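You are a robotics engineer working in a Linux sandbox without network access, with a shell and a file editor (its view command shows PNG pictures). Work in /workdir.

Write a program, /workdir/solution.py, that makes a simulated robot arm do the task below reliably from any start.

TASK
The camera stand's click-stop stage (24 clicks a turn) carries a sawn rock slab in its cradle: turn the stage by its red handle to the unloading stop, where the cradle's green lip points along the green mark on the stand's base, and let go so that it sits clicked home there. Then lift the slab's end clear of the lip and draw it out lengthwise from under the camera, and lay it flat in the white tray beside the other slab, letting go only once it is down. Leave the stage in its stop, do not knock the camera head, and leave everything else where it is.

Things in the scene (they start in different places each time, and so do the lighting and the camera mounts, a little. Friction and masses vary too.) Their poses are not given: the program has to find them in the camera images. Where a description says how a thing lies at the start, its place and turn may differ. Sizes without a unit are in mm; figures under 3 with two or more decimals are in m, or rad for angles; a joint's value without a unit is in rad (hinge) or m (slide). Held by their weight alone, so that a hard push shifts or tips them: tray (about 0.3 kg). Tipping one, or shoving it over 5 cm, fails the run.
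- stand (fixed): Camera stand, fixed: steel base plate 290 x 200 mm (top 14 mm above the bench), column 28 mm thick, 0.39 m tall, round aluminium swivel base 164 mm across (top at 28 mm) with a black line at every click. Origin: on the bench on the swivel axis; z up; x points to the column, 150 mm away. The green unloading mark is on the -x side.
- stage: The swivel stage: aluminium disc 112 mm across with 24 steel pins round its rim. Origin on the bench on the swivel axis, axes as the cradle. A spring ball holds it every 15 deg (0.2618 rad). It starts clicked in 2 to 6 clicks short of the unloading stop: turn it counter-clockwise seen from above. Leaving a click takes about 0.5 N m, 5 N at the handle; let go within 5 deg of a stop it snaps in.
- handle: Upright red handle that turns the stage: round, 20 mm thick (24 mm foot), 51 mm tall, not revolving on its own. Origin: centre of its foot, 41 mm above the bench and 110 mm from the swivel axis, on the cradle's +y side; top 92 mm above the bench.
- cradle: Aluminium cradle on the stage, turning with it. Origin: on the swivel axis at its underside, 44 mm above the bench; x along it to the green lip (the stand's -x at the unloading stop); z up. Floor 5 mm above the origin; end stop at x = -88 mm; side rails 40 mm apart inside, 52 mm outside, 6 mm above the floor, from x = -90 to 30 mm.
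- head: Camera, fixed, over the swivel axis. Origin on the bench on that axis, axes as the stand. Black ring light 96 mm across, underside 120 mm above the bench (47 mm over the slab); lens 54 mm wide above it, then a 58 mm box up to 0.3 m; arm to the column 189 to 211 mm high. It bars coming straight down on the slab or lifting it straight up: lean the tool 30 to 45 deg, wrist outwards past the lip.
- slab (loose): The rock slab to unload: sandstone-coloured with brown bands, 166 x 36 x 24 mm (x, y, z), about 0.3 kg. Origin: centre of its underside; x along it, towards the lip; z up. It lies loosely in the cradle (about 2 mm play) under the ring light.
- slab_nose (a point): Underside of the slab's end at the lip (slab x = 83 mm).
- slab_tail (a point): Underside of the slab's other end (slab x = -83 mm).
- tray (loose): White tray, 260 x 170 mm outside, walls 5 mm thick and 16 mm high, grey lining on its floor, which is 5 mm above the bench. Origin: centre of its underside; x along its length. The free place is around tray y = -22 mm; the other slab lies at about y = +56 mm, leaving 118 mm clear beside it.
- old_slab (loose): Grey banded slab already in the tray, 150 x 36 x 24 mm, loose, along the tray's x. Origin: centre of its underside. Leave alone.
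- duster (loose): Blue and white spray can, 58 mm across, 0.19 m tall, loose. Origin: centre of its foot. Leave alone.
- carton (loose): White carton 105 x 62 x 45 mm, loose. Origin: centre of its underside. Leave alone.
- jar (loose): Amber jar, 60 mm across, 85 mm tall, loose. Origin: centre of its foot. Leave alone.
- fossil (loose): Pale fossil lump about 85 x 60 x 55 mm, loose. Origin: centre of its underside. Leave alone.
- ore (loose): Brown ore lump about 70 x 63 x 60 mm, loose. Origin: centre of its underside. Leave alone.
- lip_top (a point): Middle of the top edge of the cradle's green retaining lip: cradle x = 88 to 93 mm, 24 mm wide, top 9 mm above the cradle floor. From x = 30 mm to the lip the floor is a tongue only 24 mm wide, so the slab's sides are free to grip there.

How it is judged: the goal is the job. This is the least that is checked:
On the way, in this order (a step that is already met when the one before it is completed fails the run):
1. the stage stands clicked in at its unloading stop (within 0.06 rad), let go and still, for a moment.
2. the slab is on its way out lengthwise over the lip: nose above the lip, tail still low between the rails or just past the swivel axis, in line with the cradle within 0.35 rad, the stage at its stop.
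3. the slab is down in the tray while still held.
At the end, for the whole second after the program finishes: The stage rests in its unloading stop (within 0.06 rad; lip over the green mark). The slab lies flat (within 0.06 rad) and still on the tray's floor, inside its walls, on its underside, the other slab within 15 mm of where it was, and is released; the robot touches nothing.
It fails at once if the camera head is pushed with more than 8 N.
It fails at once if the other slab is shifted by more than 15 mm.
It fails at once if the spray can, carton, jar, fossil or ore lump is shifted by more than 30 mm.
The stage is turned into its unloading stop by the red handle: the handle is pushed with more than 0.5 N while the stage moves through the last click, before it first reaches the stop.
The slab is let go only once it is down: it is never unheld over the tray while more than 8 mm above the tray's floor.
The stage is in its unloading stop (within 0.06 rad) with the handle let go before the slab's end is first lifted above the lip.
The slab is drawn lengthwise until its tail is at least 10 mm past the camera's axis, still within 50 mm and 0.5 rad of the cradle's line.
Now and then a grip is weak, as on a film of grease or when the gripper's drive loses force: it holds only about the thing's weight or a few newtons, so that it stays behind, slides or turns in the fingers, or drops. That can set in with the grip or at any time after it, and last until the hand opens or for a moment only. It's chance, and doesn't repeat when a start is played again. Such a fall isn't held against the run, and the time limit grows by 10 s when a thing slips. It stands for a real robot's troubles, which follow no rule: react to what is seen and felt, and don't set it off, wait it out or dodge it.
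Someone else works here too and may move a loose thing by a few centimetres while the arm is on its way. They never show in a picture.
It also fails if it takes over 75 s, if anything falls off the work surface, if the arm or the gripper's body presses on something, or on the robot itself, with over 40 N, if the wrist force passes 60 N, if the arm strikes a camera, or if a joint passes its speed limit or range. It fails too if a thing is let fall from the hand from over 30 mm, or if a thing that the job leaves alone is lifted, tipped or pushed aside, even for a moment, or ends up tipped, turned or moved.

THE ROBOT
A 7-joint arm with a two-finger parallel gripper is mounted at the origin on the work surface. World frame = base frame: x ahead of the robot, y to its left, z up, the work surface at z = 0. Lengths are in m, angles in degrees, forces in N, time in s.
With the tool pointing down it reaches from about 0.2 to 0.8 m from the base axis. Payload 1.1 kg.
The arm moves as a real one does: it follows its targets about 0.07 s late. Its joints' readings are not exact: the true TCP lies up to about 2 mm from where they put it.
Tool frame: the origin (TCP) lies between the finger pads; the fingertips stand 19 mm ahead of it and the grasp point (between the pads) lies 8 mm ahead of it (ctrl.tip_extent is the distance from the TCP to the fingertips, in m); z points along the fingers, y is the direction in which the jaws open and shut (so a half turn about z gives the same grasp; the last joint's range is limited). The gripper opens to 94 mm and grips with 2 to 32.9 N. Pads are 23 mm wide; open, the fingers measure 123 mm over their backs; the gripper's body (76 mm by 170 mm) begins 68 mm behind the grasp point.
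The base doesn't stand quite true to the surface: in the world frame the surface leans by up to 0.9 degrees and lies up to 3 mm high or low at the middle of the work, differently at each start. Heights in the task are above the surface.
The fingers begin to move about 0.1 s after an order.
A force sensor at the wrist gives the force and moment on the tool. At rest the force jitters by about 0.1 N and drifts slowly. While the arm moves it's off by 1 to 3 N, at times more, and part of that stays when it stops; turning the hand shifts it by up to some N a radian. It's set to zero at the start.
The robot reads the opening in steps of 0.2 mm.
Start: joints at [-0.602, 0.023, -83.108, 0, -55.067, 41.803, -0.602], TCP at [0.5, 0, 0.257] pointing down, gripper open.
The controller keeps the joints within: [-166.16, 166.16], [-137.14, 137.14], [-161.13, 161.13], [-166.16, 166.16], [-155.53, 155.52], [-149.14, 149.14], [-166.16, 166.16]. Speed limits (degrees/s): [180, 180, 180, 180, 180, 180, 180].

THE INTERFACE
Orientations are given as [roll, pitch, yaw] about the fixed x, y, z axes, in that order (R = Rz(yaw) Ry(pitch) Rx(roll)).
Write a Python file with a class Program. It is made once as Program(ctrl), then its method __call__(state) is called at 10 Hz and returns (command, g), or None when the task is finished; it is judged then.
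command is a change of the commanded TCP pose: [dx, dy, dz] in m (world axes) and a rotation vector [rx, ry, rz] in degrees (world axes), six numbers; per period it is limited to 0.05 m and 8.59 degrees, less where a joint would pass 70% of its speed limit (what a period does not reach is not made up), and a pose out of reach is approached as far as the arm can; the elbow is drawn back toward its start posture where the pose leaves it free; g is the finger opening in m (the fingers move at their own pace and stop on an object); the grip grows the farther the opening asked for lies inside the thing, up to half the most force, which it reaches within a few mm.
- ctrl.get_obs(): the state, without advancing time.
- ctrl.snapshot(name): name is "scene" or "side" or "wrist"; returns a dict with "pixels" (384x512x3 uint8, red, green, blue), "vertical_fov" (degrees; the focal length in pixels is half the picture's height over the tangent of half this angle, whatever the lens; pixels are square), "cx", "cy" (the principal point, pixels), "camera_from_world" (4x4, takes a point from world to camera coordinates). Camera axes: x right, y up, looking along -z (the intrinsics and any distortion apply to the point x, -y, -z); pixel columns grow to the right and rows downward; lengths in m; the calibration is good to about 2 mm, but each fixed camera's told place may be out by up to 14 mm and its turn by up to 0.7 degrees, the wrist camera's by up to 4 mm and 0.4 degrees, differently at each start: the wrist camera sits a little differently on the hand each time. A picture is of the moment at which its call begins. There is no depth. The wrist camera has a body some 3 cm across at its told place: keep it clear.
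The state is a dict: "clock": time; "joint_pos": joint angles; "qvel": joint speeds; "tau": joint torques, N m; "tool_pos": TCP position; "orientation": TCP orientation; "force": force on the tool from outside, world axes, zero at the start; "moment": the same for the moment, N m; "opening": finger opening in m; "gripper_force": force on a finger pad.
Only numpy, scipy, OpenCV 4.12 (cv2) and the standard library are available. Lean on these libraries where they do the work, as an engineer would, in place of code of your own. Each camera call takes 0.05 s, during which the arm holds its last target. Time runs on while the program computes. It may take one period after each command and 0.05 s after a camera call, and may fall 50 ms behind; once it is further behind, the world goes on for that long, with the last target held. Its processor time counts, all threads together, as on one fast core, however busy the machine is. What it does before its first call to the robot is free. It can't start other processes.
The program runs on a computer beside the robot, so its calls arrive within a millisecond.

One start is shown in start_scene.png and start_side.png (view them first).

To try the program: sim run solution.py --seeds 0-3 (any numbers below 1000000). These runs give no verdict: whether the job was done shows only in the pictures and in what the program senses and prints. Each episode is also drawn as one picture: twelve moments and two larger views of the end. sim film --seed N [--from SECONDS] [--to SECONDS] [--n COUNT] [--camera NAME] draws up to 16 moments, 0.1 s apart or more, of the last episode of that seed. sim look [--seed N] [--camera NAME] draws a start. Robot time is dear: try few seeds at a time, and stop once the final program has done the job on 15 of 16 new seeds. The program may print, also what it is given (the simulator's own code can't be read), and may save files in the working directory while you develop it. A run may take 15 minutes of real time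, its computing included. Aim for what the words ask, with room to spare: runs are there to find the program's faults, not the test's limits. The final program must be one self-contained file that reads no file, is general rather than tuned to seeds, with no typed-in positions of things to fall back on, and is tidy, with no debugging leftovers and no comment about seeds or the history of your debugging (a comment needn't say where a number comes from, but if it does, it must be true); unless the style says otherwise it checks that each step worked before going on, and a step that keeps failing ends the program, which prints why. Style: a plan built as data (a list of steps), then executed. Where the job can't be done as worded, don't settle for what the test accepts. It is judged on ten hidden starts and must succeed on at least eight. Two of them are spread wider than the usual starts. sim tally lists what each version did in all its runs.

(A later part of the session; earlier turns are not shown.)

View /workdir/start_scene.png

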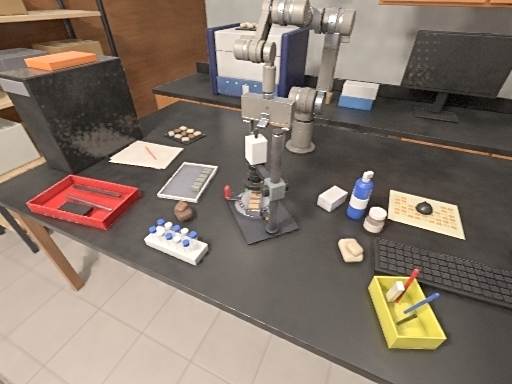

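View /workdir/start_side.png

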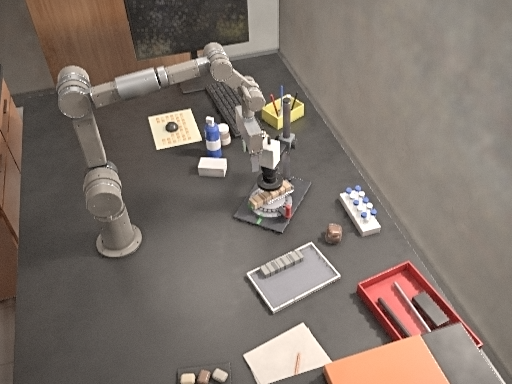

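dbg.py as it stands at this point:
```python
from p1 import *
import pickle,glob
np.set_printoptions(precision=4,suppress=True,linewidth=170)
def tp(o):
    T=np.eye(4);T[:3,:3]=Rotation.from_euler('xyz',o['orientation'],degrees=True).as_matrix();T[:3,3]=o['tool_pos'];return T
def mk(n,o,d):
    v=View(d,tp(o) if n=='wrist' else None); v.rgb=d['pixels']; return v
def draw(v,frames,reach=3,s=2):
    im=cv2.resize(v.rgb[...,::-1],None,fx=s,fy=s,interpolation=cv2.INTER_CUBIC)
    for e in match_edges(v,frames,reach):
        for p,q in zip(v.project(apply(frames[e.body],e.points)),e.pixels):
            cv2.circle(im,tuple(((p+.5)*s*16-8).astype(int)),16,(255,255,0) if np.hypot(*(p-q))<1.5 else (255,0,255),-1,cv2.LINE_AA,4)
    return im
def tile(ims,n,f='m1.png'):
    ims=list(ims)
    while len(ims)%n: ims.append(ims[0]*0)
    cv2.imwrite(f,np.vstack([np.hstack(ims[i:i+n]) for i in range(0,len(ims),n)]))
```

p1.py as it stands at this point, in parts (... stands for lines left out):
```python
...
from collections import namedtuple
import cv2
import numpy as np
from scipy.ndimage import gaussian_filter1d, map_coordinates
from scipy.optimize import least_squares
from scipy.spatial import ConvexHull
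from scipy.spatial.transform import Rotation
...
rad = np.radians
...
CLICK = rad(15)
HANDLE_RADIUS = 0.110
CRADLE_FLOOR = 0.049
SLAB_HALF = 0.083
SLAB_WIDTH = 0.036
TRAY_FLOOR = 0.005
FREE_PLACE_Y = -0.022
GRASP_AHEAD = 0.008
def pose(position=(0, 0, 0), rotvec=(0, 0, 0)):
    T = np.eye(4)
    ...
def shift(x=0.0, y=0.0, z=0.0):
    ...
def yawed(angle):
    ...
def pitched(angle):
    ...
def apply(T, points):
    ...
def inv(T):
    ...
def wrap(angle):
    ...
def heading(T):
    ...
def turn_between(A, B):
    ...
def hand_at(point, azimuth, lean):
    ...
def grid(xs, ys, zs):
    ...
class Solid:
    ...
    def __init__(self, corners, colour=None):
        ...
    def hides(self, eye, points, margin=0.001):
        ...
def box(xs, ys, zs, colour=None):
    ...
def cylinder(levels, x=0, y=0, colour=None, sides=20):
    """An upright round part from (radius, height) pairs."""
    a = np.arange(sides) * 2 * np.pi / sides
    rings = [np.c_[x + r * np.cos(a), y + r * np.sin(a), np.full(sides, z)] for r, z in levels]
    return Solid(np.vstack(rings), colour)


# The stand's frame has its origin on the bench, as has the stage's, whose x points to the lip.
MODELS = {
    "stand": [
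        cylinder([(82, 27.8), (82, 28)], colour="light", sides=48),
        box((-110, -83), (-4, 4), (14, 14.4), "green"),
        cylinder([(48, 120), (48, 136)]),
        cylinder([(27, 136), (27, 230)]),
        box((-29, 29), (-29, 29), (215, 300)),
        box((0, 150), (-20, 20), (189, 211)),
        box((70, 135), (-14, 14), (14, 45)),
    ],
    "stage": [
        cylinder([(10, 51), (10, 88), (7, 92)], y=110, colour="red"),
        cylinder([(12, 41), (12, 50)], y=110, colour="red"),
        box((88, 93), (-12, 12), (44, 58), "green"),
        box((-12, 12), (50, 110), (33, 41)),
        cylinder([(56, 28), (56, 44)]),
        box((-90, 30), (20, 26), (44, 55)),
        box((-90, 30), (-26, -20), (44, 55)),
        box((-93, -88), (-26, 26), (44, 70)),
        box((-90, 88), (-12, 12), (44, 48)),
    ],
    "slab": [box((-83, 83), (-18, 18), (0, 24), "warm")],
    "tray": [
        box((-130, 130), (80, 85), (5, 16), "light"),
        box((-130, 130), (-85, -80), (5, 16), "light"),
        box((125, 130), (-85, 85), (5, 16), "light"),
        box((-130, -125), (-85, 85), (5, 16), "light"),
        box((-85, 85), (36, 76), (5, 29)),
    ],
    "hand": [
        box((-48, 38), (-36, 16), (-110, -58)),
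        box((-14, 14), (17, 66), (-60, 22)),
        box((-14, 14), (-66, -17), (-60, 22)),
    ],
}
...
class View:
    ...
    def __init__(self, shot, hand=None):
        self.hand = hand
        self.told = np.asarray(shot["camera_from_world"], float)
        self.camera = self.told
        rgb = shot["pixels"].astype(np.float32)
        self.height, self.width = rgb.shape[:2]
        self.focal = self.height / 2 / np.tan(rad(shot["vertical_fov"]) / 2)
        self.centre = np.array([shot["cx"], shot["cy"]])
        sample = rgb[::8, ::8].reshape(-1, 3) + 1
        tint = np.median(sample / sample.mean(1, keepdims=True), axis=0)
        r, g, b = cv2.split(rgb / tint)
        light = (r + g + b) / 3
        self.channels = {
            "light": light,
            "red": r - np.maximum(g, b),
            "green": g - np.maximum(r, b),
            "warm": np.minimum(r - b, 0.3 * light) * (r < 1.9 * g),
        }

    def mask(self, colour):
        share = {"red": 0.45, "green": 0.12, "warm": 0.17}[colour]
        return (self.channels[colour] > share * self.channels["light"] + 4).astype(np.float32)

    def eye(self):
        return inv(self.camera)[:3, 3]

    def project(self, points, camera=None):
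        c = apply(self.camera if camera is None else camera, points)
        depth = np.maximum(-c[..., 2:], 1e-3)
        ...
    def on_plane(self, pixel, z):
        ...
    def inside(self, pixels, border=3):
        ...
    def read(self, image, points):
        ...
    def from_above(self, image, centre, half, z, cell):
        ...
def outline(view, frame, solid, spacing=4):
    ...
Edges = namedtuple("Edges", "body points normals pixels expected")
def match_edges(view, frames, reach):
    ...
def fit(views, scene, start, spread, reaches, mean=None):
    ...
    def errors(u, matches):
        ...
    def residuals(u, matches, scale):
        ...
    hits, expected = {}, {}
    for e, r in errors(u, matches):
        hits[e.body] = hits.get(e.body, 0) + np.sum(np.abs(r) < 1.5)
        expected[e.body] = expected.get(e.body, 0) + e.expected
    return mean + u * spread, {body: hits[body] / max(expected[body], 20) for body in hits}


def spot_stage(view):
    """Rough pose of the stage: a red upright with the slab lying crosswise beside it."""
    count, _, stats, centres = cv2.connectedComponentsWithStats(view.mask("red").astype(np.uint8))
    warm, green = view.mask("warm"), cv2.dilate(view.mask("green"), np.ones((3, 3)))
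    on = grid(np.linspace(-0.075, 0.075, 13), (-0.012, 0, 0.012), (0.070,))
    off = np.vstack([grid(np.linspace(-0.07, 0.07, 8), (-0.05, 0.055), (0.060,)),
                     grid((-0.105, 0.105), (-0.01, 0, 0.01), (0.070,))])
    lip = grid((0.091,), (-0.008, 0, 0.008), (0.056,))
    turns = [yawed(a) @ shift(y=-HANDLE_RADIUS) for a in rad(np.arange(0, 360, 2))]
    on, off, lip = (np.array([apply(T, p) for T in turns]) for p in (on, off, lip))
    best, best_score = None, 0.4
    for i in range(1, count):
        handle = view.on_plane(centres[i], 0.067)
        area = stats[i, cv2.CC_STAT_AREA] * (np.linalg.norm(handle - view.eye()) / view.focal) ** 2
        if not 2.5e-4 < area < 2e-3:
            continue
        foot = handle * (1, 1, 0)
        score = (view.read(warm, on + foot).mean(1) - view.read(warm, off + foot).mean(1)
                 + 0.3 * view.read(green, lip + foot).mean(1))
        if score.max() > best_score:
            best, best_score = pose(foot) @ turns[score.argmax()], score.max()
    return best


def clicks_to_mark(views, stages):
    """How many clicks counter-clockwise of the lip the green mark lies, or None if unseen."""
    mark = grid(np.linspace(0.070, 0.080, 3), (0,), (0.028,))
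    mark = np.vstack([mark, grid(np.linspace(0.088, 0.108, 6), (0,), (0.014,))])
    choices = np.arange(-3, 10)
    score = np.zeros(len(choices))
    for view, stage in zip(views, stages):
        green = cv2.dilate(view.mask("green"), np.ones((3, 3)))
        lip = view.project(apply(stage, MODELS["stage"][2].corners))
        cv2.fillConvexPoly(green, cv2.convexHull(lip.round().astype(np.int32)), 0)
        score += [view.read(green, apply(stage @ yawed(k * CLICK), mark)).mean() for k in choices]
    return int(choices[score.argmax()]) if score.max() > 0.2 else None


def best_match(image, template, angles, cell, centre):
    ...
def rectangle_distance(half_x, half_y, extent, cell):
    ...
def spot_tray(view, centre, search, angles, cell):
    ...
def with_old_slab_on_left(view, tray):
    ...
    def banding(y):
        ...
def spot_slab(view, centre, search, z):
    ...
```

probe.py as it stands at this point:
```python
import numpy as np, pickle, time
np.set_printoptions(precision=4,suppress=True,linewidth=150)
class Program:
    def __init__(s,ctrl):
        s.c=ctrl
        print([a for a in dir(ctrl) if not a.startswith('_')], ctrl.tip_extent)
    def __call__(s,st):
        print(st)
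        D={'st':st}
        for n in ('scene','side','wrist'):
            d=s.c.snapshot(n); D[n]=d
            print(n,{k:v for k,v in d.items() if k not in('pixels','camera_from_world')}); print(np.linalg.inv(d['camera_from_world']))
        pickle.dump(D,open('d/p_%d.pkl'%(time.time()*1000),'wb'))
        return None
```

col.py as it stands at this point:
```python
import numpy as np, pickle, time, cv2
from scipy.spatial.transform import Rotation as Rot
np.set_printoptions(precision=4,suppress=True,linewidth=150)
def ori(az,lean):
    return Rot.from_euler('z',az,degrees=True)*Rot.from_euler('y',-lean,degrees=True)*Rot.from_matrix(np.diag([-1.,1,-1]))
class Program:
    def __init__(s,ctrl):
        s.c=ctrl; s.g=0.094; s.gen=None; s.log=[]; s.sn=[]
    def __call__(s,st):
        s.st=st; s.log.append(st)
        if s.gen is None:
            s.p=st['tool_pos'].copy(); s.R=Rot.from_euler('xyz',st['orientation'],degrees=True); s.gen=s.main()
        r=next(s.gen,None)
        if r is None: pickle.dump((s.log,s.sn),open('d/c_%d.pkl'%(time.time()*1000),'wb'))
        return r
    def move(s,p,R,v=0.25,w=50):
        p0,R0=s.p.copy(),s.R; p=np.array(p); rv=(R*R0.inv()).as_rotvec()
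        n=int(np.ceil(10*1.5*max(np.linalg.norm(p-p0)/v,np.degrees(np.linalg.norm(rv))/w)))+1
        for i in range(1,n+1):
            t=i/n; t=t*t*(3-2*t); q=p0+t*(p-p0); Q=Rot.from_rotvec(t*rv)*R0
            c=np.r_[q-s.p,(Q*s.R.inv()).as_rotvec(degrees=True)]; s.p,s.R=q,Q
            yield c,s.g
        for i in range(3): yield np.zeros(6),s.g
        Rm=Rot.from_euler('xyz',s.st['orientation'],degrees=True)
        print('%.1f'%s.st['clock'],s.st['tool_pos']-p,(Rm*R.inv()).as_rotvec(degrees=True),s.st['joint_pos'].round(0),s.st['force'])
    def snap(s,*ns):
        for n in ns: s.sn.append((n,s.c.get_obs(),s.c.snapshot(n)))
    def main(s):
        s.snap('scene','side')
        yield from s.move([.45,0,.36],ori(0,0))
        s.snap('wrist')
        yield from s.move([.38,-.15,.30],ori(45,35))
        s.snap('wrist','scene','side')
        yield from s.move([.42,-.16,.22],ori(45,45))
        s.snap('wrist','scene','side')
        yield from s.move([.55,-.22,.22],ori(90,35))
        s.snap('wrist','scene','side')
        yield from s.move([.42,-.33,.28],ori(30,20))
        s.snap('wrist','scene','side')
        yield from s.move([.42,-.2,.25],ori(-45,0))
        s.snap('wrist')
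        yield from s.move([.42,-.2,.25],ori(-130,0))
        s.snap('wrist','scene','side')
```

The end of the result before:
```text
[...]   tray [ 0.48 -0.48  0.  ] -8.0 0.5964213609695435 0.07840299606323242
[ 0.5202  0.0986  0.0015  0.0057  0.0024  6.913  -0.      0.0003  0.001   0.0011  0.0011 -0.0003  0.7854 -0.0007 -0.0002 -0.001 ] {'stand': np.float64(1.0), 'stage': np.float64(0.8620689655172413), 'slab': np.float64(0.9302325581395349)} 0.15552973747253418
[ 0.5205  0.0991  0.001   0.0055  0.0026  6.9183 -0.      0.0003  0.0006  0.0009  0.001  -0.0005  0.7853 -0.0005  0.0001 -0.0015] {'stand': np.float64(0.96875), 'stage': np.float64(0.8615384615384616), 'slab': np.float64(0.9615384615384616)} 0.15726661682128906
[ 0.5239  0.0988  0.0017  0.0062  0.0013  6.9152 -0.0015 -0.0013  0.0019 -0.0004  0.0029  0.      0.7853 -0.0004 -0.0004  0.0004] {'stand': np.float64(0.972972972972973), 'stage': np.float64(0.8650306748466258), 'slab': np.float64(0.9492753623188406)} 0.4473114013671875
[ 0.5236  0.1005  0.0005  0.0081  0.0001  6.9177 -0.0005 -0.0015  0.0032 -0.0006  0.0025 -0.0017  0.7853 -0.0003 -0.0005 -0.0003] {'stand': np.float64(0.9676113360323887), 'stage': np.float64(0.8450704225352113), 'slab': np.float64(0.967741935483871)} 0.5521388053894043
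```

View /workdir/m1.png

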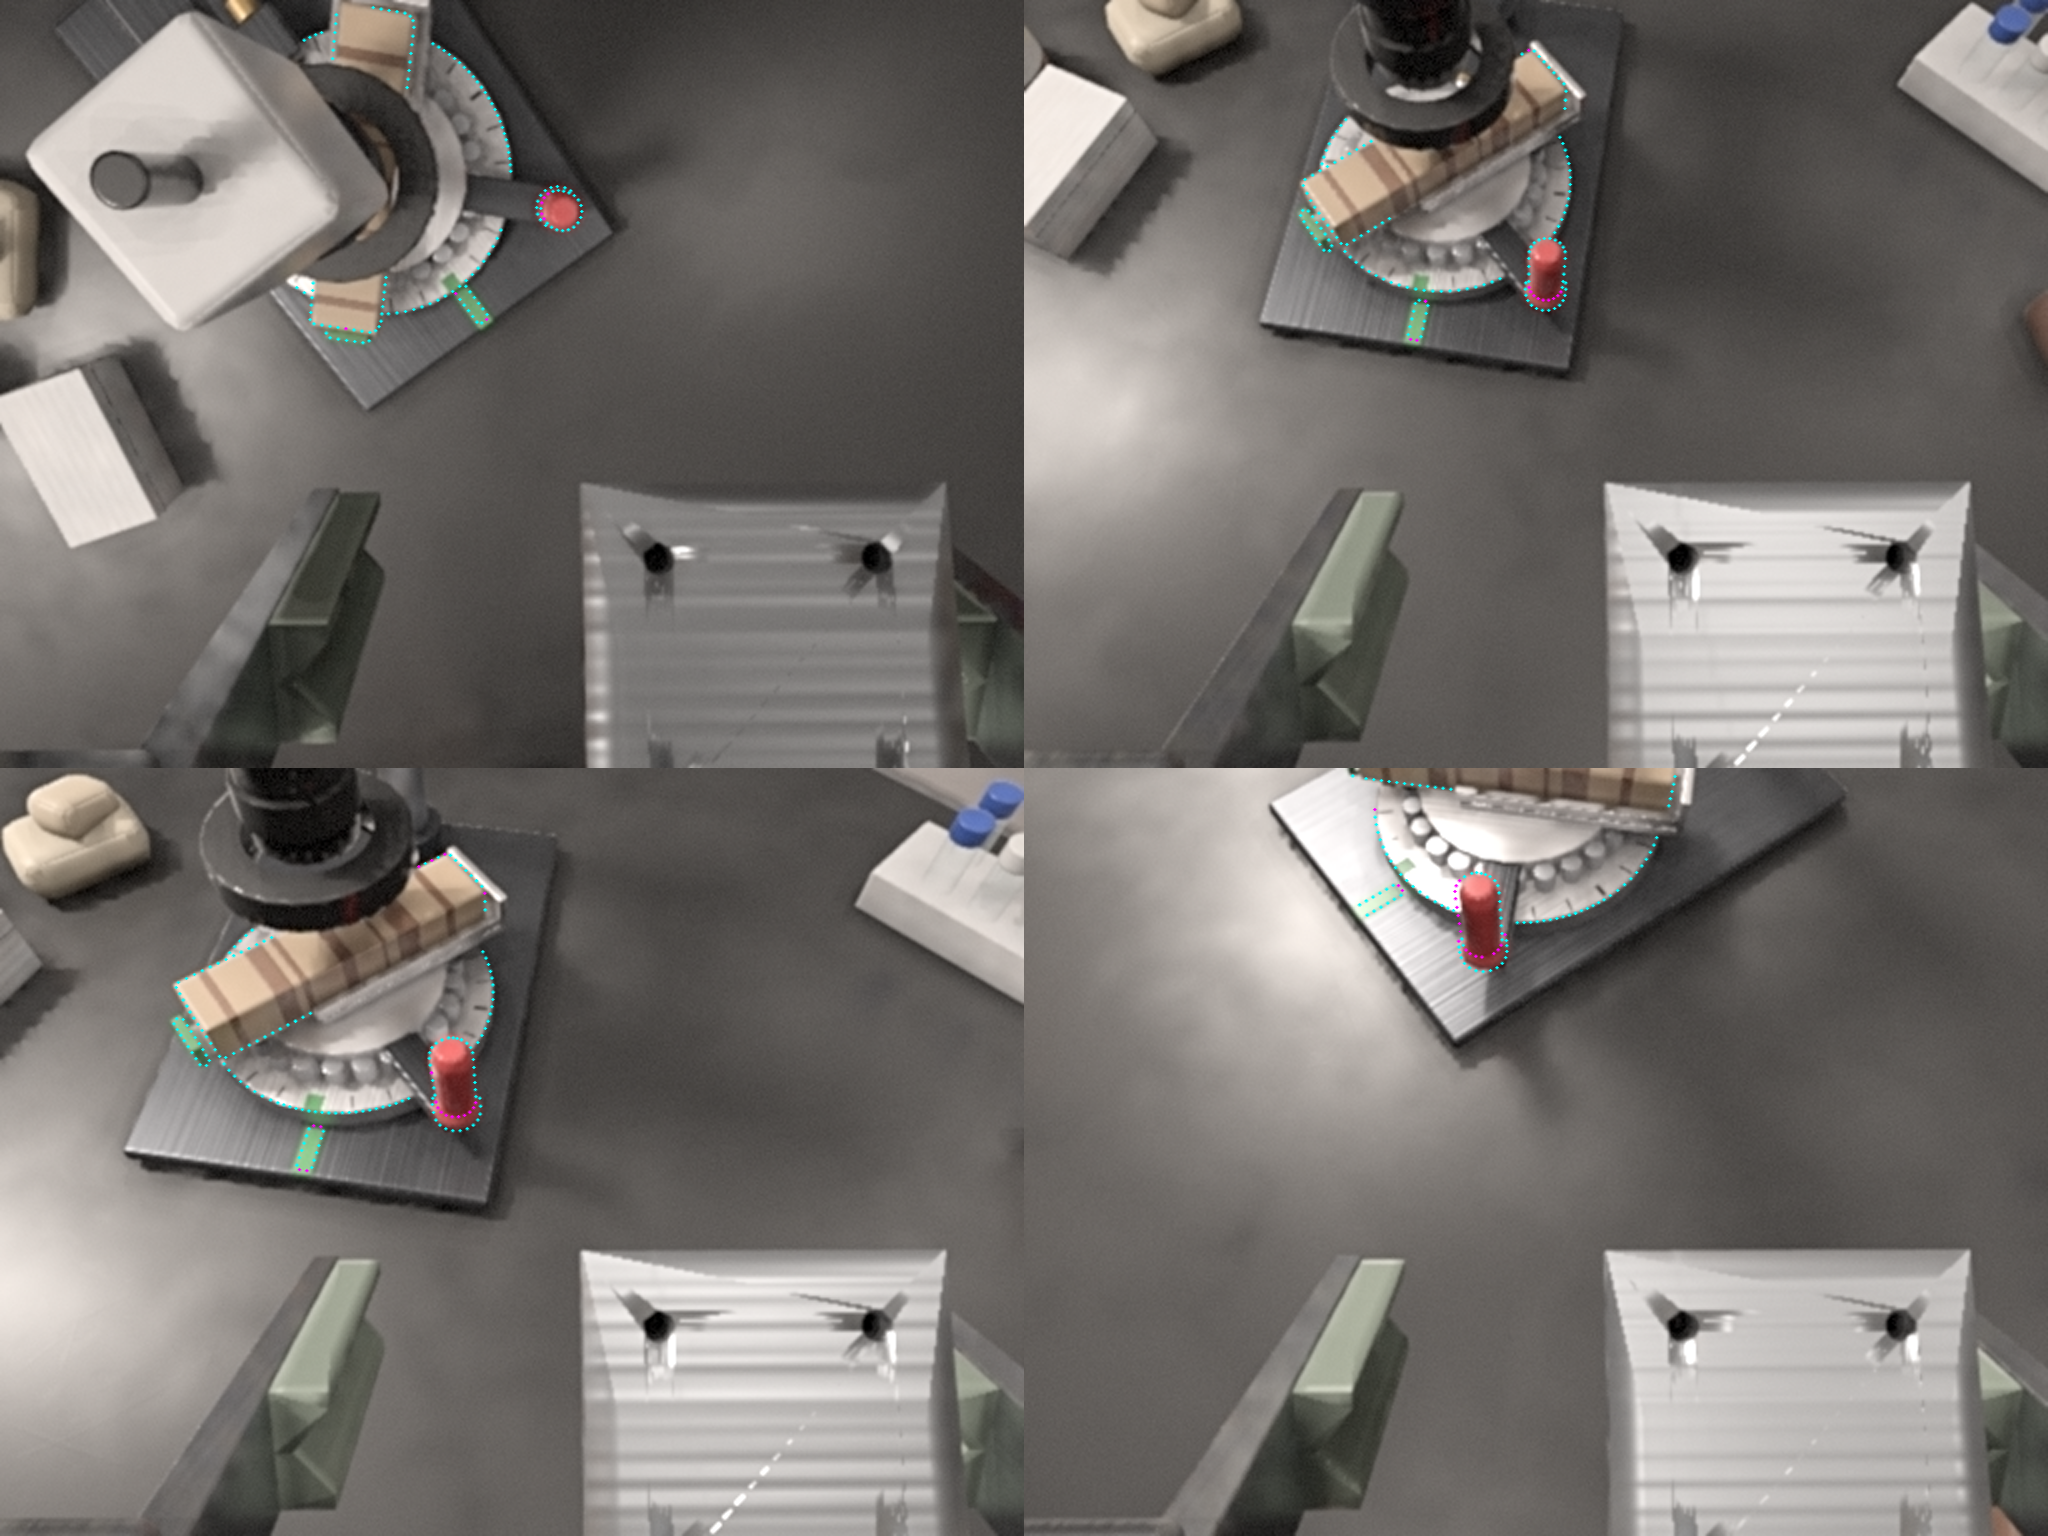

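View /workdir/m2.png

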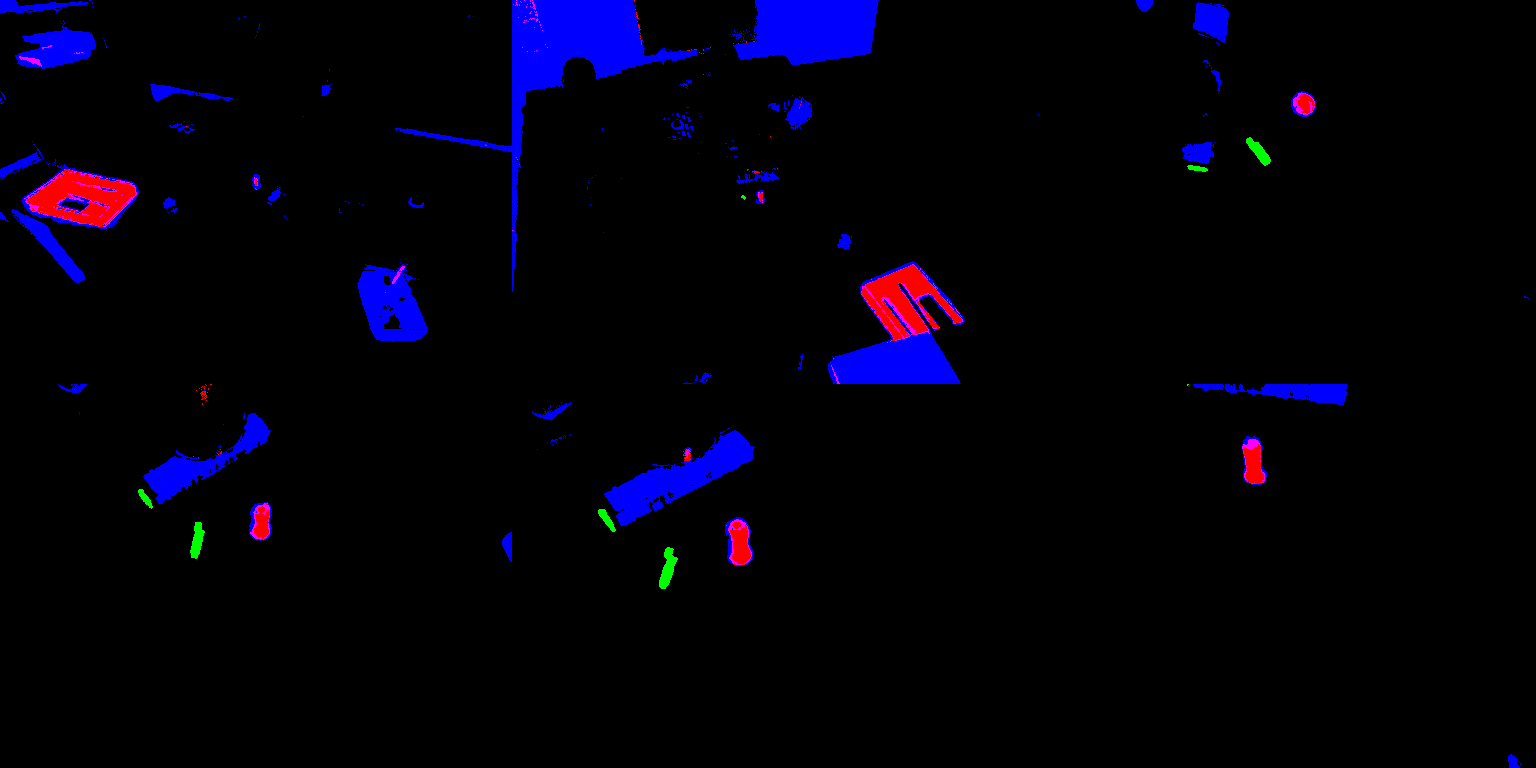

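```bash
cd /workdir; cat > kin.py <<'E'
from dbg import *
def fk(q,p,all=False):
    q=np.radians(q)
    T=yawed(q[0])@shift(p[0],0,p[1]); J=[T[:3,3]]
    T=T@pitched(q[1])@shift(p[2],0,p[3]); J.append(T[:3,3])
    T=T@pitched(-q[2])@shift(p[4],0,0)@pose(rotvec=(0,0,q[3]*S[0]))@shift(p[5],p[10],p[6]); J.append(T[:3,3])
    T=T@pitched(-q[4])@shift(p[7],0,p[8]); J.append(T[:3,3])
    T=T@pitched(q[5])@shift(p[11],p[12],0)@yawed(q[6]*S[1])@shift(0,0,p[9])
    return (T,np.array(J)) if all else T
S=[1,1]
if __name__=='__main__':
    log,sn=pickle.load(open(sorted(glob.glob('d/c_*'))[0],'rb'))
    for S[0] in(1,-1):
      for S[1] in (1,-1):
        print(S,max(np.linalg.norm(turn_between(fk(o['joint_pos'],np.zeros(13)),tp(o))) for o in log))
    for S[0] in(1,-1):
      for S[1] in (1,-1):
        if max(np.linalg.norm(turn_between(fk(o['joint_pos'],np.zeros(13)),tp(o))) for o in log)<.05:
            r=least_squares(lambda p:np.r_[np.concatenate([fk(o['joint_pos'],p)[:3,3]-o['tool_pos'] for o in log[::3]]),p*1e-4],np.zeros(13))
            print(repr(r.x),abs(r.fun).max())
E
python3 kin.py
```

```text
[1, 1] 9.675756655074281e-16
[1, -1] 3.1402272919526046
[-1, 1] 1.5260003740499053
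[-1, -1] 3.139271003033148
array([-0.0104,  0.2396, -0.0065,  0.3478,  0.0102,  0.04  ,  0.4322, -0.0333,  0.0663,  0.3064,  0.0024, -0.0134,  0.0024]) 0.0022211320973399284
```

```bash
cd /workdir; cat > ik.py <<'E'
from kin import *
P=np.array([-0.0104,0.2396,-0.0065,0.3478,0.0102,0.04,0.4322,-0.0333,0.0663,0.3064,0.0024,-0.0134,0.0024])
q0=np.array([-0.602,0.023,-83.108,0,-55.067,41.803,-0.602])
def err(q,T):
    F=fk(q,P);return np.r_[T[:3,3]-F[:3,3],turn_between(F,T)]
def step(q,T):
    for _ in range(3):
        e=err(q,T);J=np.array([(e-err(q+np.eye(7)[i]*.01,T))/.01 for i in range(7)]).T
        Ji=np.linalg.pinv(J);q=q+Ji@e+(np.eye(7)-Ji@J)@(q0-q)*.2
    return q
def go(ws):
    q=q0.copy();a=np.array([.5,0,.25,0,0])
    for b in ws:
        b=np.array(b)
        for t in np.linspace(0,1,10):
            w=a+t*(b-a);q=step(q,hand_at(w[:3],rad(w[3]),rad(w[4])))
        a=b;print(' ',b,q.round(0),fk(q,P,1)[1][2:].round(2).tolist(),round(np.linalg.norm(err(q,hand_at(w[:3],rad(w[3]),rad(w[4])))),3))
go([[.42,-.16,.215,45,45]])
for S_,y in(((.5,.1),20),((.5,.1),35),((.5,-.1),20),((.62,-.1),70),((.5,0),45)):
    print(S_,y);u=np.array([np.cos(rad(y)),np.sin(rad(y))])
    go([[*(S_-u*.042),.067,y,45],[*(S_-u*.225),.085,y,45],[.38,-.33,.06,-15,45],[.38,-.33,.025,35,45]])
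E
python3 ik.py
```

```text
  [ 0.42  -0.16   0.215 45.    45.   ] [ -58.  -12. -111.   44.  -51.   42. -106.] [[0.2, -0.26, 0.47], [0.25, -0.31, 0.44]] 0.0
(0.5, 0.1) 20
  [ 0.4605  0.0856  0.067  20.     45.    ] [  -2.  -32. -147.   36.  -25.    2.  -49.] [[0.17, 0.02, 0.31], [0.24, 0.02, 0.28]] 0.0
  [ 0.2886  0.023   0.085  20.     45.    ] [ -89.  -80. -157.   46. -153.  -40.  -94.] [[0.03, -0.07, 0.36], [0.07, -0.04, 0.31]] 0.0
  [  0.38  -0.33   0.06 -15.    45.  ] [ -63.  -15. -137.   56.  -26.   14.  -88.] [[0.14, -0.2, 0.32], [0.17, -0.26, 0.28]] 0.0
  [ 0.38  -0.33   0.025 35.    45.   ] [ -72.   18. -105.   44.  -45.   33. -125.] [[0.16, -0.4, 0.3], [0.19, -0.45, 0.25]] 0.0
(0.5, 0.1) 35
  [ 0.4656  0.0759  0.067  35.     45.    ] [ -17.  -24. -142.   53.  -32.   12.  -85.] [[0.21, -0.03, 0.32], [0.27, -0.04, 0.29]] 0.0
  [ 0.3157 -0.0291  0.085  35.     45.    ] [ -62.  -57. -154.   45.  -42.   47. -100.] [[0.08, -0.09, 0.33], [0.13, -0.15, 0.31]] 0.0
  [  0.38  -0.33   0.06 -15.    45.  ] [ -63.  -15. -137.   56.  -26.   14.  -88.] [[0.14, -0.2, 0.32], [0.17, -0.26, 0.28]] 0.0
  [ 0.38  -0.33   0.025 35.    45.   ] [ -72.   18. -105.   44.  -45.   33. -125.] [[0.16, -0.4, 0.3], [0.19, -0.45, 0.25]] 0.0
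(0.5, -0.1) 20
  [ 0.4605 -0.1144  0.067  20.     45.    ] [ -44.  -18. -137.   54.  -33.   18.  -95.] [[0.2, -0.14, 0.33], [0.25, -0.18, 0.29]] 0.0
  [ 0.2886 -0.177   0.085  20.     45.    ] [ -82.  -34. -143.   44.  -42.   42. -112.] [[0.05, -0.18, 0.35], [0.08, -0.24, 0.31]] 0.0
  [  0.38  -0.33   0.06 -15.    45.  ] [ -64.  -15. -137.   56.  -26.   13.  -88.] [[0.14, -0.2, 0.32], [0.17, -0.26, 0.28]] 0.0
  [ 0.38  -0.33   0.025 35.    45.   ] [ -72.   18. -105.   44.  -45.   33. -125.] [[0.16, -0.4, 0.3], [0.19, -0.45, 0.25]] 0.0
(0.62, -0.1) 70
  [ 0.6056 -0.1395  0.067  70.     45.    ] [ -38.   33.  -78.   42.  -49.   37. -118.] [[0.46, -0.32, 0.34], [0.52, -0.34, 0.29]] 0.0
  [ 0.543  -0.3114  0.085  70.     45.    ] [ -52.   42.  -62.   38.  -54.   47. -123.] [[0.41, -0.48, 0.35], [0.46, -0.51, 0.31]] 0.0
  [  0.38  -0.33   0.06 -15.    45.  ] [ -64.  -15. -137.   56.  -27.   12.  -88.] [[0.14, -0.2, 0.32], [0.17, -0.26, 0.28]] 0.0
  [ 0.38  -0.33   0.025 35.    45.   ] [ -72.   18. -105.   44.  -45.   33. -125.] [[0.16, -0.4, 0.3], [0.19, -0.45, 0.25]] 0.0
(0.5, 0) 45
  [ 0.4703 -0.0297  0.067  45.     45.    ] [ -38.   -8. -128.   51.  -40.   24. -108.] [[0.25, -0.15, 0.34], [0.3, -0.18, 0.29]] 0.0
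  [ 0.3409 -0.1591  0.085  45.     45.    ] [ -67.  -10. -126.   41.  -48.   38. -123.] [[0.14, -0.26, 0.36], [0.18, -0.3, 0.31]] 0.0
  [  0.38  -0.33   0.06 -15.    45.  ] [ -64.  -15. -137.   56.  -26.   13.  -88.] [[0.14, -0.2, 0.32], [0.17, -0.26, 0.28]] 0.0
  [ 0.38  -0.33   0.025 35.    45.   ] [ -72.   18. -105.   44.  -45.   33. -125.] [[0.16, -0.4, 0.3], [0.19, -0.45, 0.25]] 0.0
```

```bash
cd /workdir; rm d/p_*; sed -i '/print(/d' probe.py; sed -i 's/d=s.c.snapshot(n); D\[n\]=d/D[n]=s.c.snapshot(n)/' probe.py; sim run probe.py --seeds 1-16 | tail -1
python3 - <<'E'
s=open('p1.py').read()
s=s.replace('"warm": 0.17}','"warm": 0.13}').replace('[(10, 51), (10, 88), (7, 92)]','[(10, 45), (10, 88), (7, 92)]')
s=s.replace("if not 2.5e-4 < area < 2e-3:","if not 2.5e-4 < area < 2e-3 or np.hypot(*handle[:2]) > 0.9:")
open('p1.py','w').write(s)
E
cat > t2.py <<'E'
from dbg import *
ims=[]
for f in sorted(glob.glob('d/p_*')):
    D=pickle.load(open(f,'rb'));o=''
    for n in('scene','side'):
        v=mk(n,D['st'],D[n]);T=spot_stage(v)
        if T is None: o+=n+' None  ';continue
        k=clicks_to_mark([v],[T])
        o+='%s %s %4.0f k=%s yaw %s | '%(n,T[:2,3].round(3),np.degrees(heading(T))%360,k,None if k is None else round(np.degrees(wrap(heading(T)+k*CLICK+np.pi))))
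    Tr,sc=spot_tray(v,np.array([.45,0]),.55,rad(np.arange(0,180,4)),.005);Tr=with_old_slab_on_left(v,Tr)
    print(o,Tr[:2,3],round(np.degrees(heading(Tr))),round(sc,2))
    im=v.rgb[...,::-1].copy()
    for p in v.project(apply(Tr,grid((-.13,.13),(-.085,.085),(.016,)))): cv2.circle(im,tuple(p.round().astype(int)),2,(0,255,255),-1)
    cv2.circle(im,tuple(v.project(apply(Tr,[0,.056,.029])).round().astype(int)),2,(0,0,255),-1)
    ims.append(im[100:,130:430])
tile(ims,6)
E
python3 t2.py
```

View /workdir/m1.png

```text
16 run
scene [0.641 0.145]  174 k=None yaw None | side [0.609 0.114]  176 k=4 yaw 56 |  [ 0.575 -0.295] 0 0.61
scene None  side None   [ 0.435 -0.455] 4 0.61
scene [0.843 0.521]   90 k=None yaw None | side [0.605 0.108]  118 k=6 yaw 28 |  [ 0.47  -0.385] -4 0.67
scene None  side [ 0.558 -0.098]  142 k=None yaw None |  [ 0.53 -0.4 ] 12 0.49
scene None  side [0.587 0.105]  134 k=None yaw None |  [ 0.39  -0.225] 12 0.53
scene [0.565 0.212]  192 k=2 yaw 42 | side [0.553 0.216]  194 k=None yaw None |  [ 0.59 -0.32] 0 0.66
scene None  side [ 0.579 -0.119]  154 k=5 yaw 49 |  [ 0.53 -0.48] 4 0.64
scene [0.837 0.514]   82 k=None yaw None | side [0.542 0.121]  190 k=2 yaw 40 |  [ 0.565 -0.31 ] -8 0.53
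scene [ 0.573 -0.04 ]  196 k=None yaw None | side [ 0.534 -0.053]  202 k=2 yaw 52 |  [ 0.5  -0.39] 8 0.64
scene [0.851 0.524]   98 k=None yaw None | side None   [ 0.545 -0.315] -4 0.69
scene None  side [0.58  0.042]  188 k=2 yaw 38 |  [ 0.595 -0.255] 12 0.69
scene None  side [0.547 0.094]  128 k=6 yaw 38 |  [ 0.535 -0.315] 0 0.82
scene None  side [0.603 0.157]  126 k=None yaw None |  [ 0.495 -0.265] -4 0.56
scene [0.568 0.077]  192 k=None yaw None | side [0.547 0.049]  192 k=2 yaw 42 |  [ 0.455 -0.29 ] -8 0.6
scene [0.829 0.514]   82 k=None yaw None | side [0.597 0.041]  140 k=None yaw None |  [ 0.49 -0.26] 12 0.68
scene [0.654 0.006]  190 k=None yaw None | side [ 0.633 -0.024]  194 k=3 yaw 59 |  [ 0.48 -0.38] -8 0.62
```

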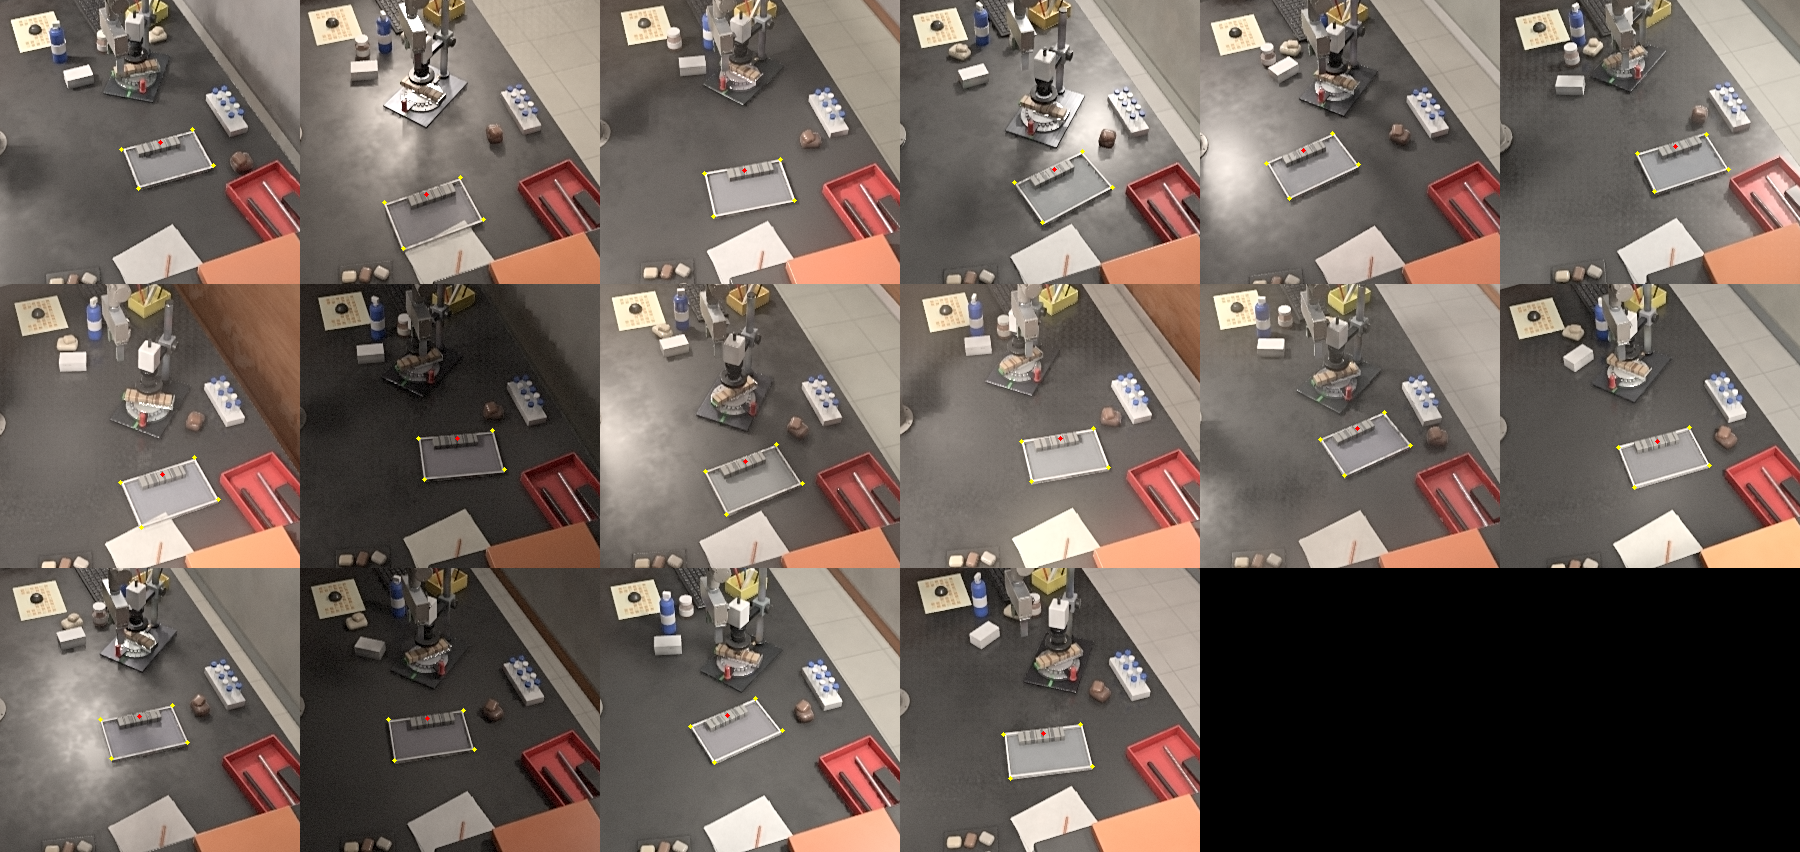

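```bash
cd /workdir; cat > t3.py <<'E'
from dbg import *
ims=[]
F=sorted(glob.glob('d/p_*'))
for i in (1,9,7,12):
    D=pickle.load(open(F[i],'rb'));v=mk('side',D['st'],D['side'])
    m=(np.dstack([v.mask('warm'),v.mask('green'),v.mask('red')])*255).astype(np.uint8)
    ims+=[cv2.resize(a[140:230,200:310],None,fx=4,fy=4,interpolation=0) for a in (v.rgb[...,::-1],m)]
tile(ims,4)
E
python3 t3.py
```

View /workdir/m1.png

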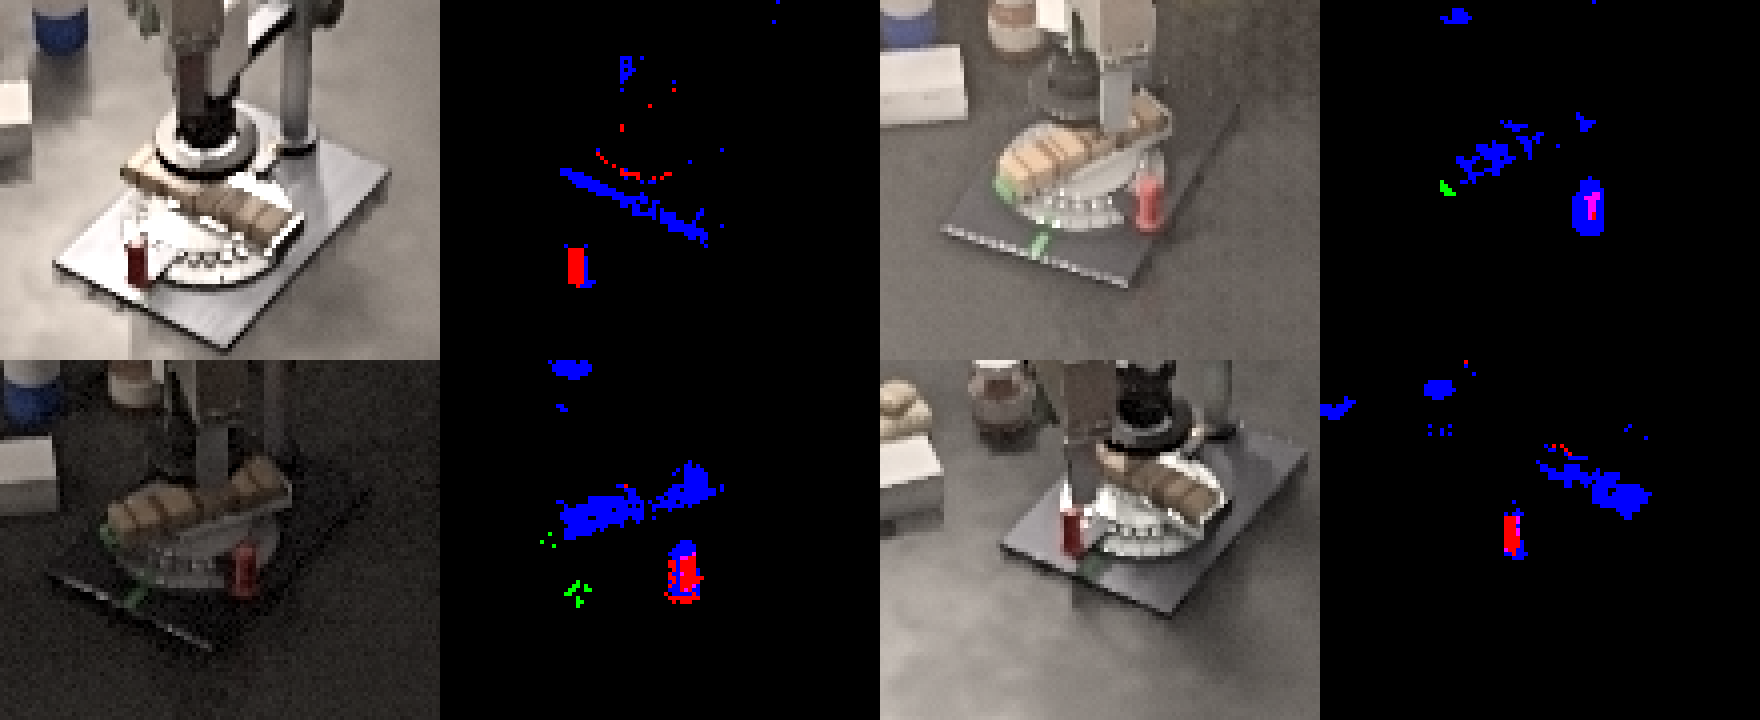

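```bash
cd /workdir; python3 - <<'E'
s=open('p1.py').read()
a=s.index('    def mask(self');b=s.index('    def eye(self')
s=s[:a]+'''    def tinge(self, colour):
        """How surely each pixel has the colour, from 0 to 1."""
        low, high = {"red": (0.1, 0.6), "green": (0.02, 0.12), "warm": (0.04, 0.14)}[colour]
        share = self.channels[colour] / (self.channels["light"] + 10)
        return np.clip((share - low) / (high - low), 0, 1).astype(np.float32)

'''+s[b:]
s=s.replace('''np.minimum(r - b, 0.3 * light) * (r < 1.9 * g),''','''np.minimum(r - b, 0.3 * light) * ((r < 1.9 * g) & (g < 1.7 * b + 5)),''')
a=s.index('def spot_stage');b=s.index('def clicks_to_mark')
s=s[:a]+'''def red_uprights(view):
    """Places within reach where the picture shows a red thing of the handle's size."""
    red = view.tinge("red")
    for level in (0.25, 0.5, 0.9):
        _, _, stats, centres = cv2.connectedComponentsWithStats((red > level).astype(np.uint8))
        for area, centre in zip(stats[1:, cv2.CC_STAT_AREA], centres[1:]):
            if area >= 12:
                place = view.on_plane(centre, 0.067)
                area = area * (np.linalg.norm(place - view.eye()) / view.focal) ** 2
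                if 3e-4 < area < 2e-3 and np.hypot(*place[:2]) < 0.85:
                    yield place * (1, 1, 0)


def spot_stage(view):
    """Rough pose of the stage, a red upright with the slab crosswise beside it, and its score."""
    warm, green = view.tinge("warm"), cv2.dilate(view.tinge("green"), np.ones((3, 3)))
    on = grid(np.linspace(-0.075, 0.075, 13), (-0.012, 0, 0.012), (0.070,))
    off = np.vstack([grid(np.linspace(-0.07, 0.07, 8), (-0.05, 0.055), (0.060,)),
                     grid((-0.105, 0.105), (-0.01, 0, 0.01), (0.070,))])
    lip = grid((0.091,), (-0.008, 0, 0.008), (0.056,))
    turns = [yawed(a) @ shift(y=-HANDLE_RADIUS) for a in rad(np.arange(0, 360, 2))]
    on, off, lip = (np.array([apply(T, p) for T in turns]) for p in (on, off, lip))
    best = (None, 0.0)
    for foot in red_uprights(view):
        slab = view.read(warm, on + foot).mean(1) - view.read(warm, off + foot).mean(1)
        score = slab * (1 + 0.3 * view.read(green, lip + foot).mean(1))
        if score.max() > best[1]:
            best = (pose(foot) @ turns[score.argmax()], score.max())
    return best


'''+s[b:]
s=s.replace('view.mask(','view.tinge(')
open('p1.py','w').write(s)
s=open('t2.py').read()
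s=s.replace("T=spot_stage(v)","T,sc=spot_stage(v);o+='%.2f '%sc").replace("('scene','side')","('wrist','scene','side')")
open('t2.py','w').write(s)
E
python3 t2.py
```

```text
0.47 wrist [0.609 0.144]  178 k=4 yaw 58 | 0.74 scene [0.647 0.143]  168 k=4 yaw 48 | 0.88 side [0.606 0.117]  178 k=4 yaw 58 |  [ 0.575 -0.295] 0 0.61
0.00 wrist None  0.53 scene [0.561 0.049]  128 k=None yaw None | 0.60 side [0.55  0.026]  126 k=None yaw None |  [ 0.435 -0.455] 4 0.61
0.42 wrist [0.604 0.128]  130 k=None yaw None | 0.30 scene [-0.271  0.825]  164 k=None yaw None | 0.83 side [0.598 0.118]  122 k=6 yaw 32 |  [ 0.47  -0.385] -4 0.67
0.42 wrist [ 0.568 -0.07 ]  134 k=1 yaw -31 | 0.43 scene [ 0.297 -0.488]  168 k=None yaw None | 0.90 side [ 0.566 -0.107]  136 k=6 yaw 46 |  [ 0.53 -0.4 ] 12 0.49
0.42 wrist [0.599 0.091]  132 k=None yaw None | 0.32 scene [ 0.276 -0.521]  166 k=None yaw None | 0.96 side [0.588 0.105]  134 k=6 yaw 44 |  [ 0.39  -0.225] 12 0.53
0.62 wrist [0.571 0.207]  192 k=2 yaw 42 | 0.77 scene [0.568 0.213]  190 k=2 yaw 40 | 0.85 side [0.562 0.218]  190 k=2 yaw 40 |  [ 0.59 -0.32] 0 0.66
0.44 wrist [ 0.563 -0.073]  164 k=None yaw None | 0.20 scene [ 0.611 -0.083]  154 k=None yaw None | 1.04 side [ 0.579 -0.12 ]  154 k=5 yaw 49 |  [ 0.53 -0.48] 4 0.64
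0.70 wrist [0.526 0.117]  192 k=2 yaw 42 | 0.56 scene [0.534 0.116]  192 k=None yaw None | 1.12 side [0.552 0.126]  184 k=2 yaw 34 |  [ 0.565 -0.31 ] -8 0.53
0.00 wrist None  0.71 scene [ 0.563 -0.046]  198 k=2 yaw 48 | 1.21 side [ 0.537 -0.054]  200 k=2 yaw 50 |  [ 0.5  -0.39] 8 0.64
0.77 wrist [0.515 0.121]  200 k=2 yaw 50 | 0.43 scene [-0.197  0.494]   26 k=None yaw None | 0.92 side [0.518 0.128]  198 k=2 yaw 48 |  [ 0.545 -0.315] -4 0.69
0.00 wrist None  0.45 scene [0.595 0.033]  186 k=None yaw None | 1.23 side [0.577 0.042]  190 k=2 yaw 40 |  [ 0.595 -0.255] 12 0.69
0.38 wrist [0.576 0.087]  126 k=None yaw None | 0.31 scene [ 0.289 -0.506]  160 k=None yaw None | 0.95 side [0.548 0.096]  130 k=6 yaw 40 |  [ 0.535 -0.315] 0 0.82
0.25 wrist [0.632 0.138]  114 k=None yaw None | 0.55 scene [0.651 0.149]  106 k=None yaw None | 0.82 side [0.606 0.149]  124 k=6 yaw 34 |  [ 0.495 -0.265] -4 0.56
0.46 wrist [0.557 0.066]  194 k=2 yaw 44 | 0.77 scene [0.559 0.074]  196 k=2 yaw 46 | 1.19 side [0.549 0.054]  192 k=2 yaw 42 |  [ 0.455 -0.29 ] -8 0.6
0.24 wrist [0.603 0.06 ]  144 k=5 yaw 39 | 0.55 scene [0.621 0.056]  138 k=None yaw None | 1.10 side [0.593 0.045]  142 k=5 yaw 37 |  [ 0.49 -0.26] 12 0.68
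0.00 wrist None  0.63 scene [0.658 0.006]  188 k=3 yaw 53 | 1.25 side [ 0.641 -0.026]  190 k=3 yaw 55 |  [ 0.48 -0.38] -8 0.62
```

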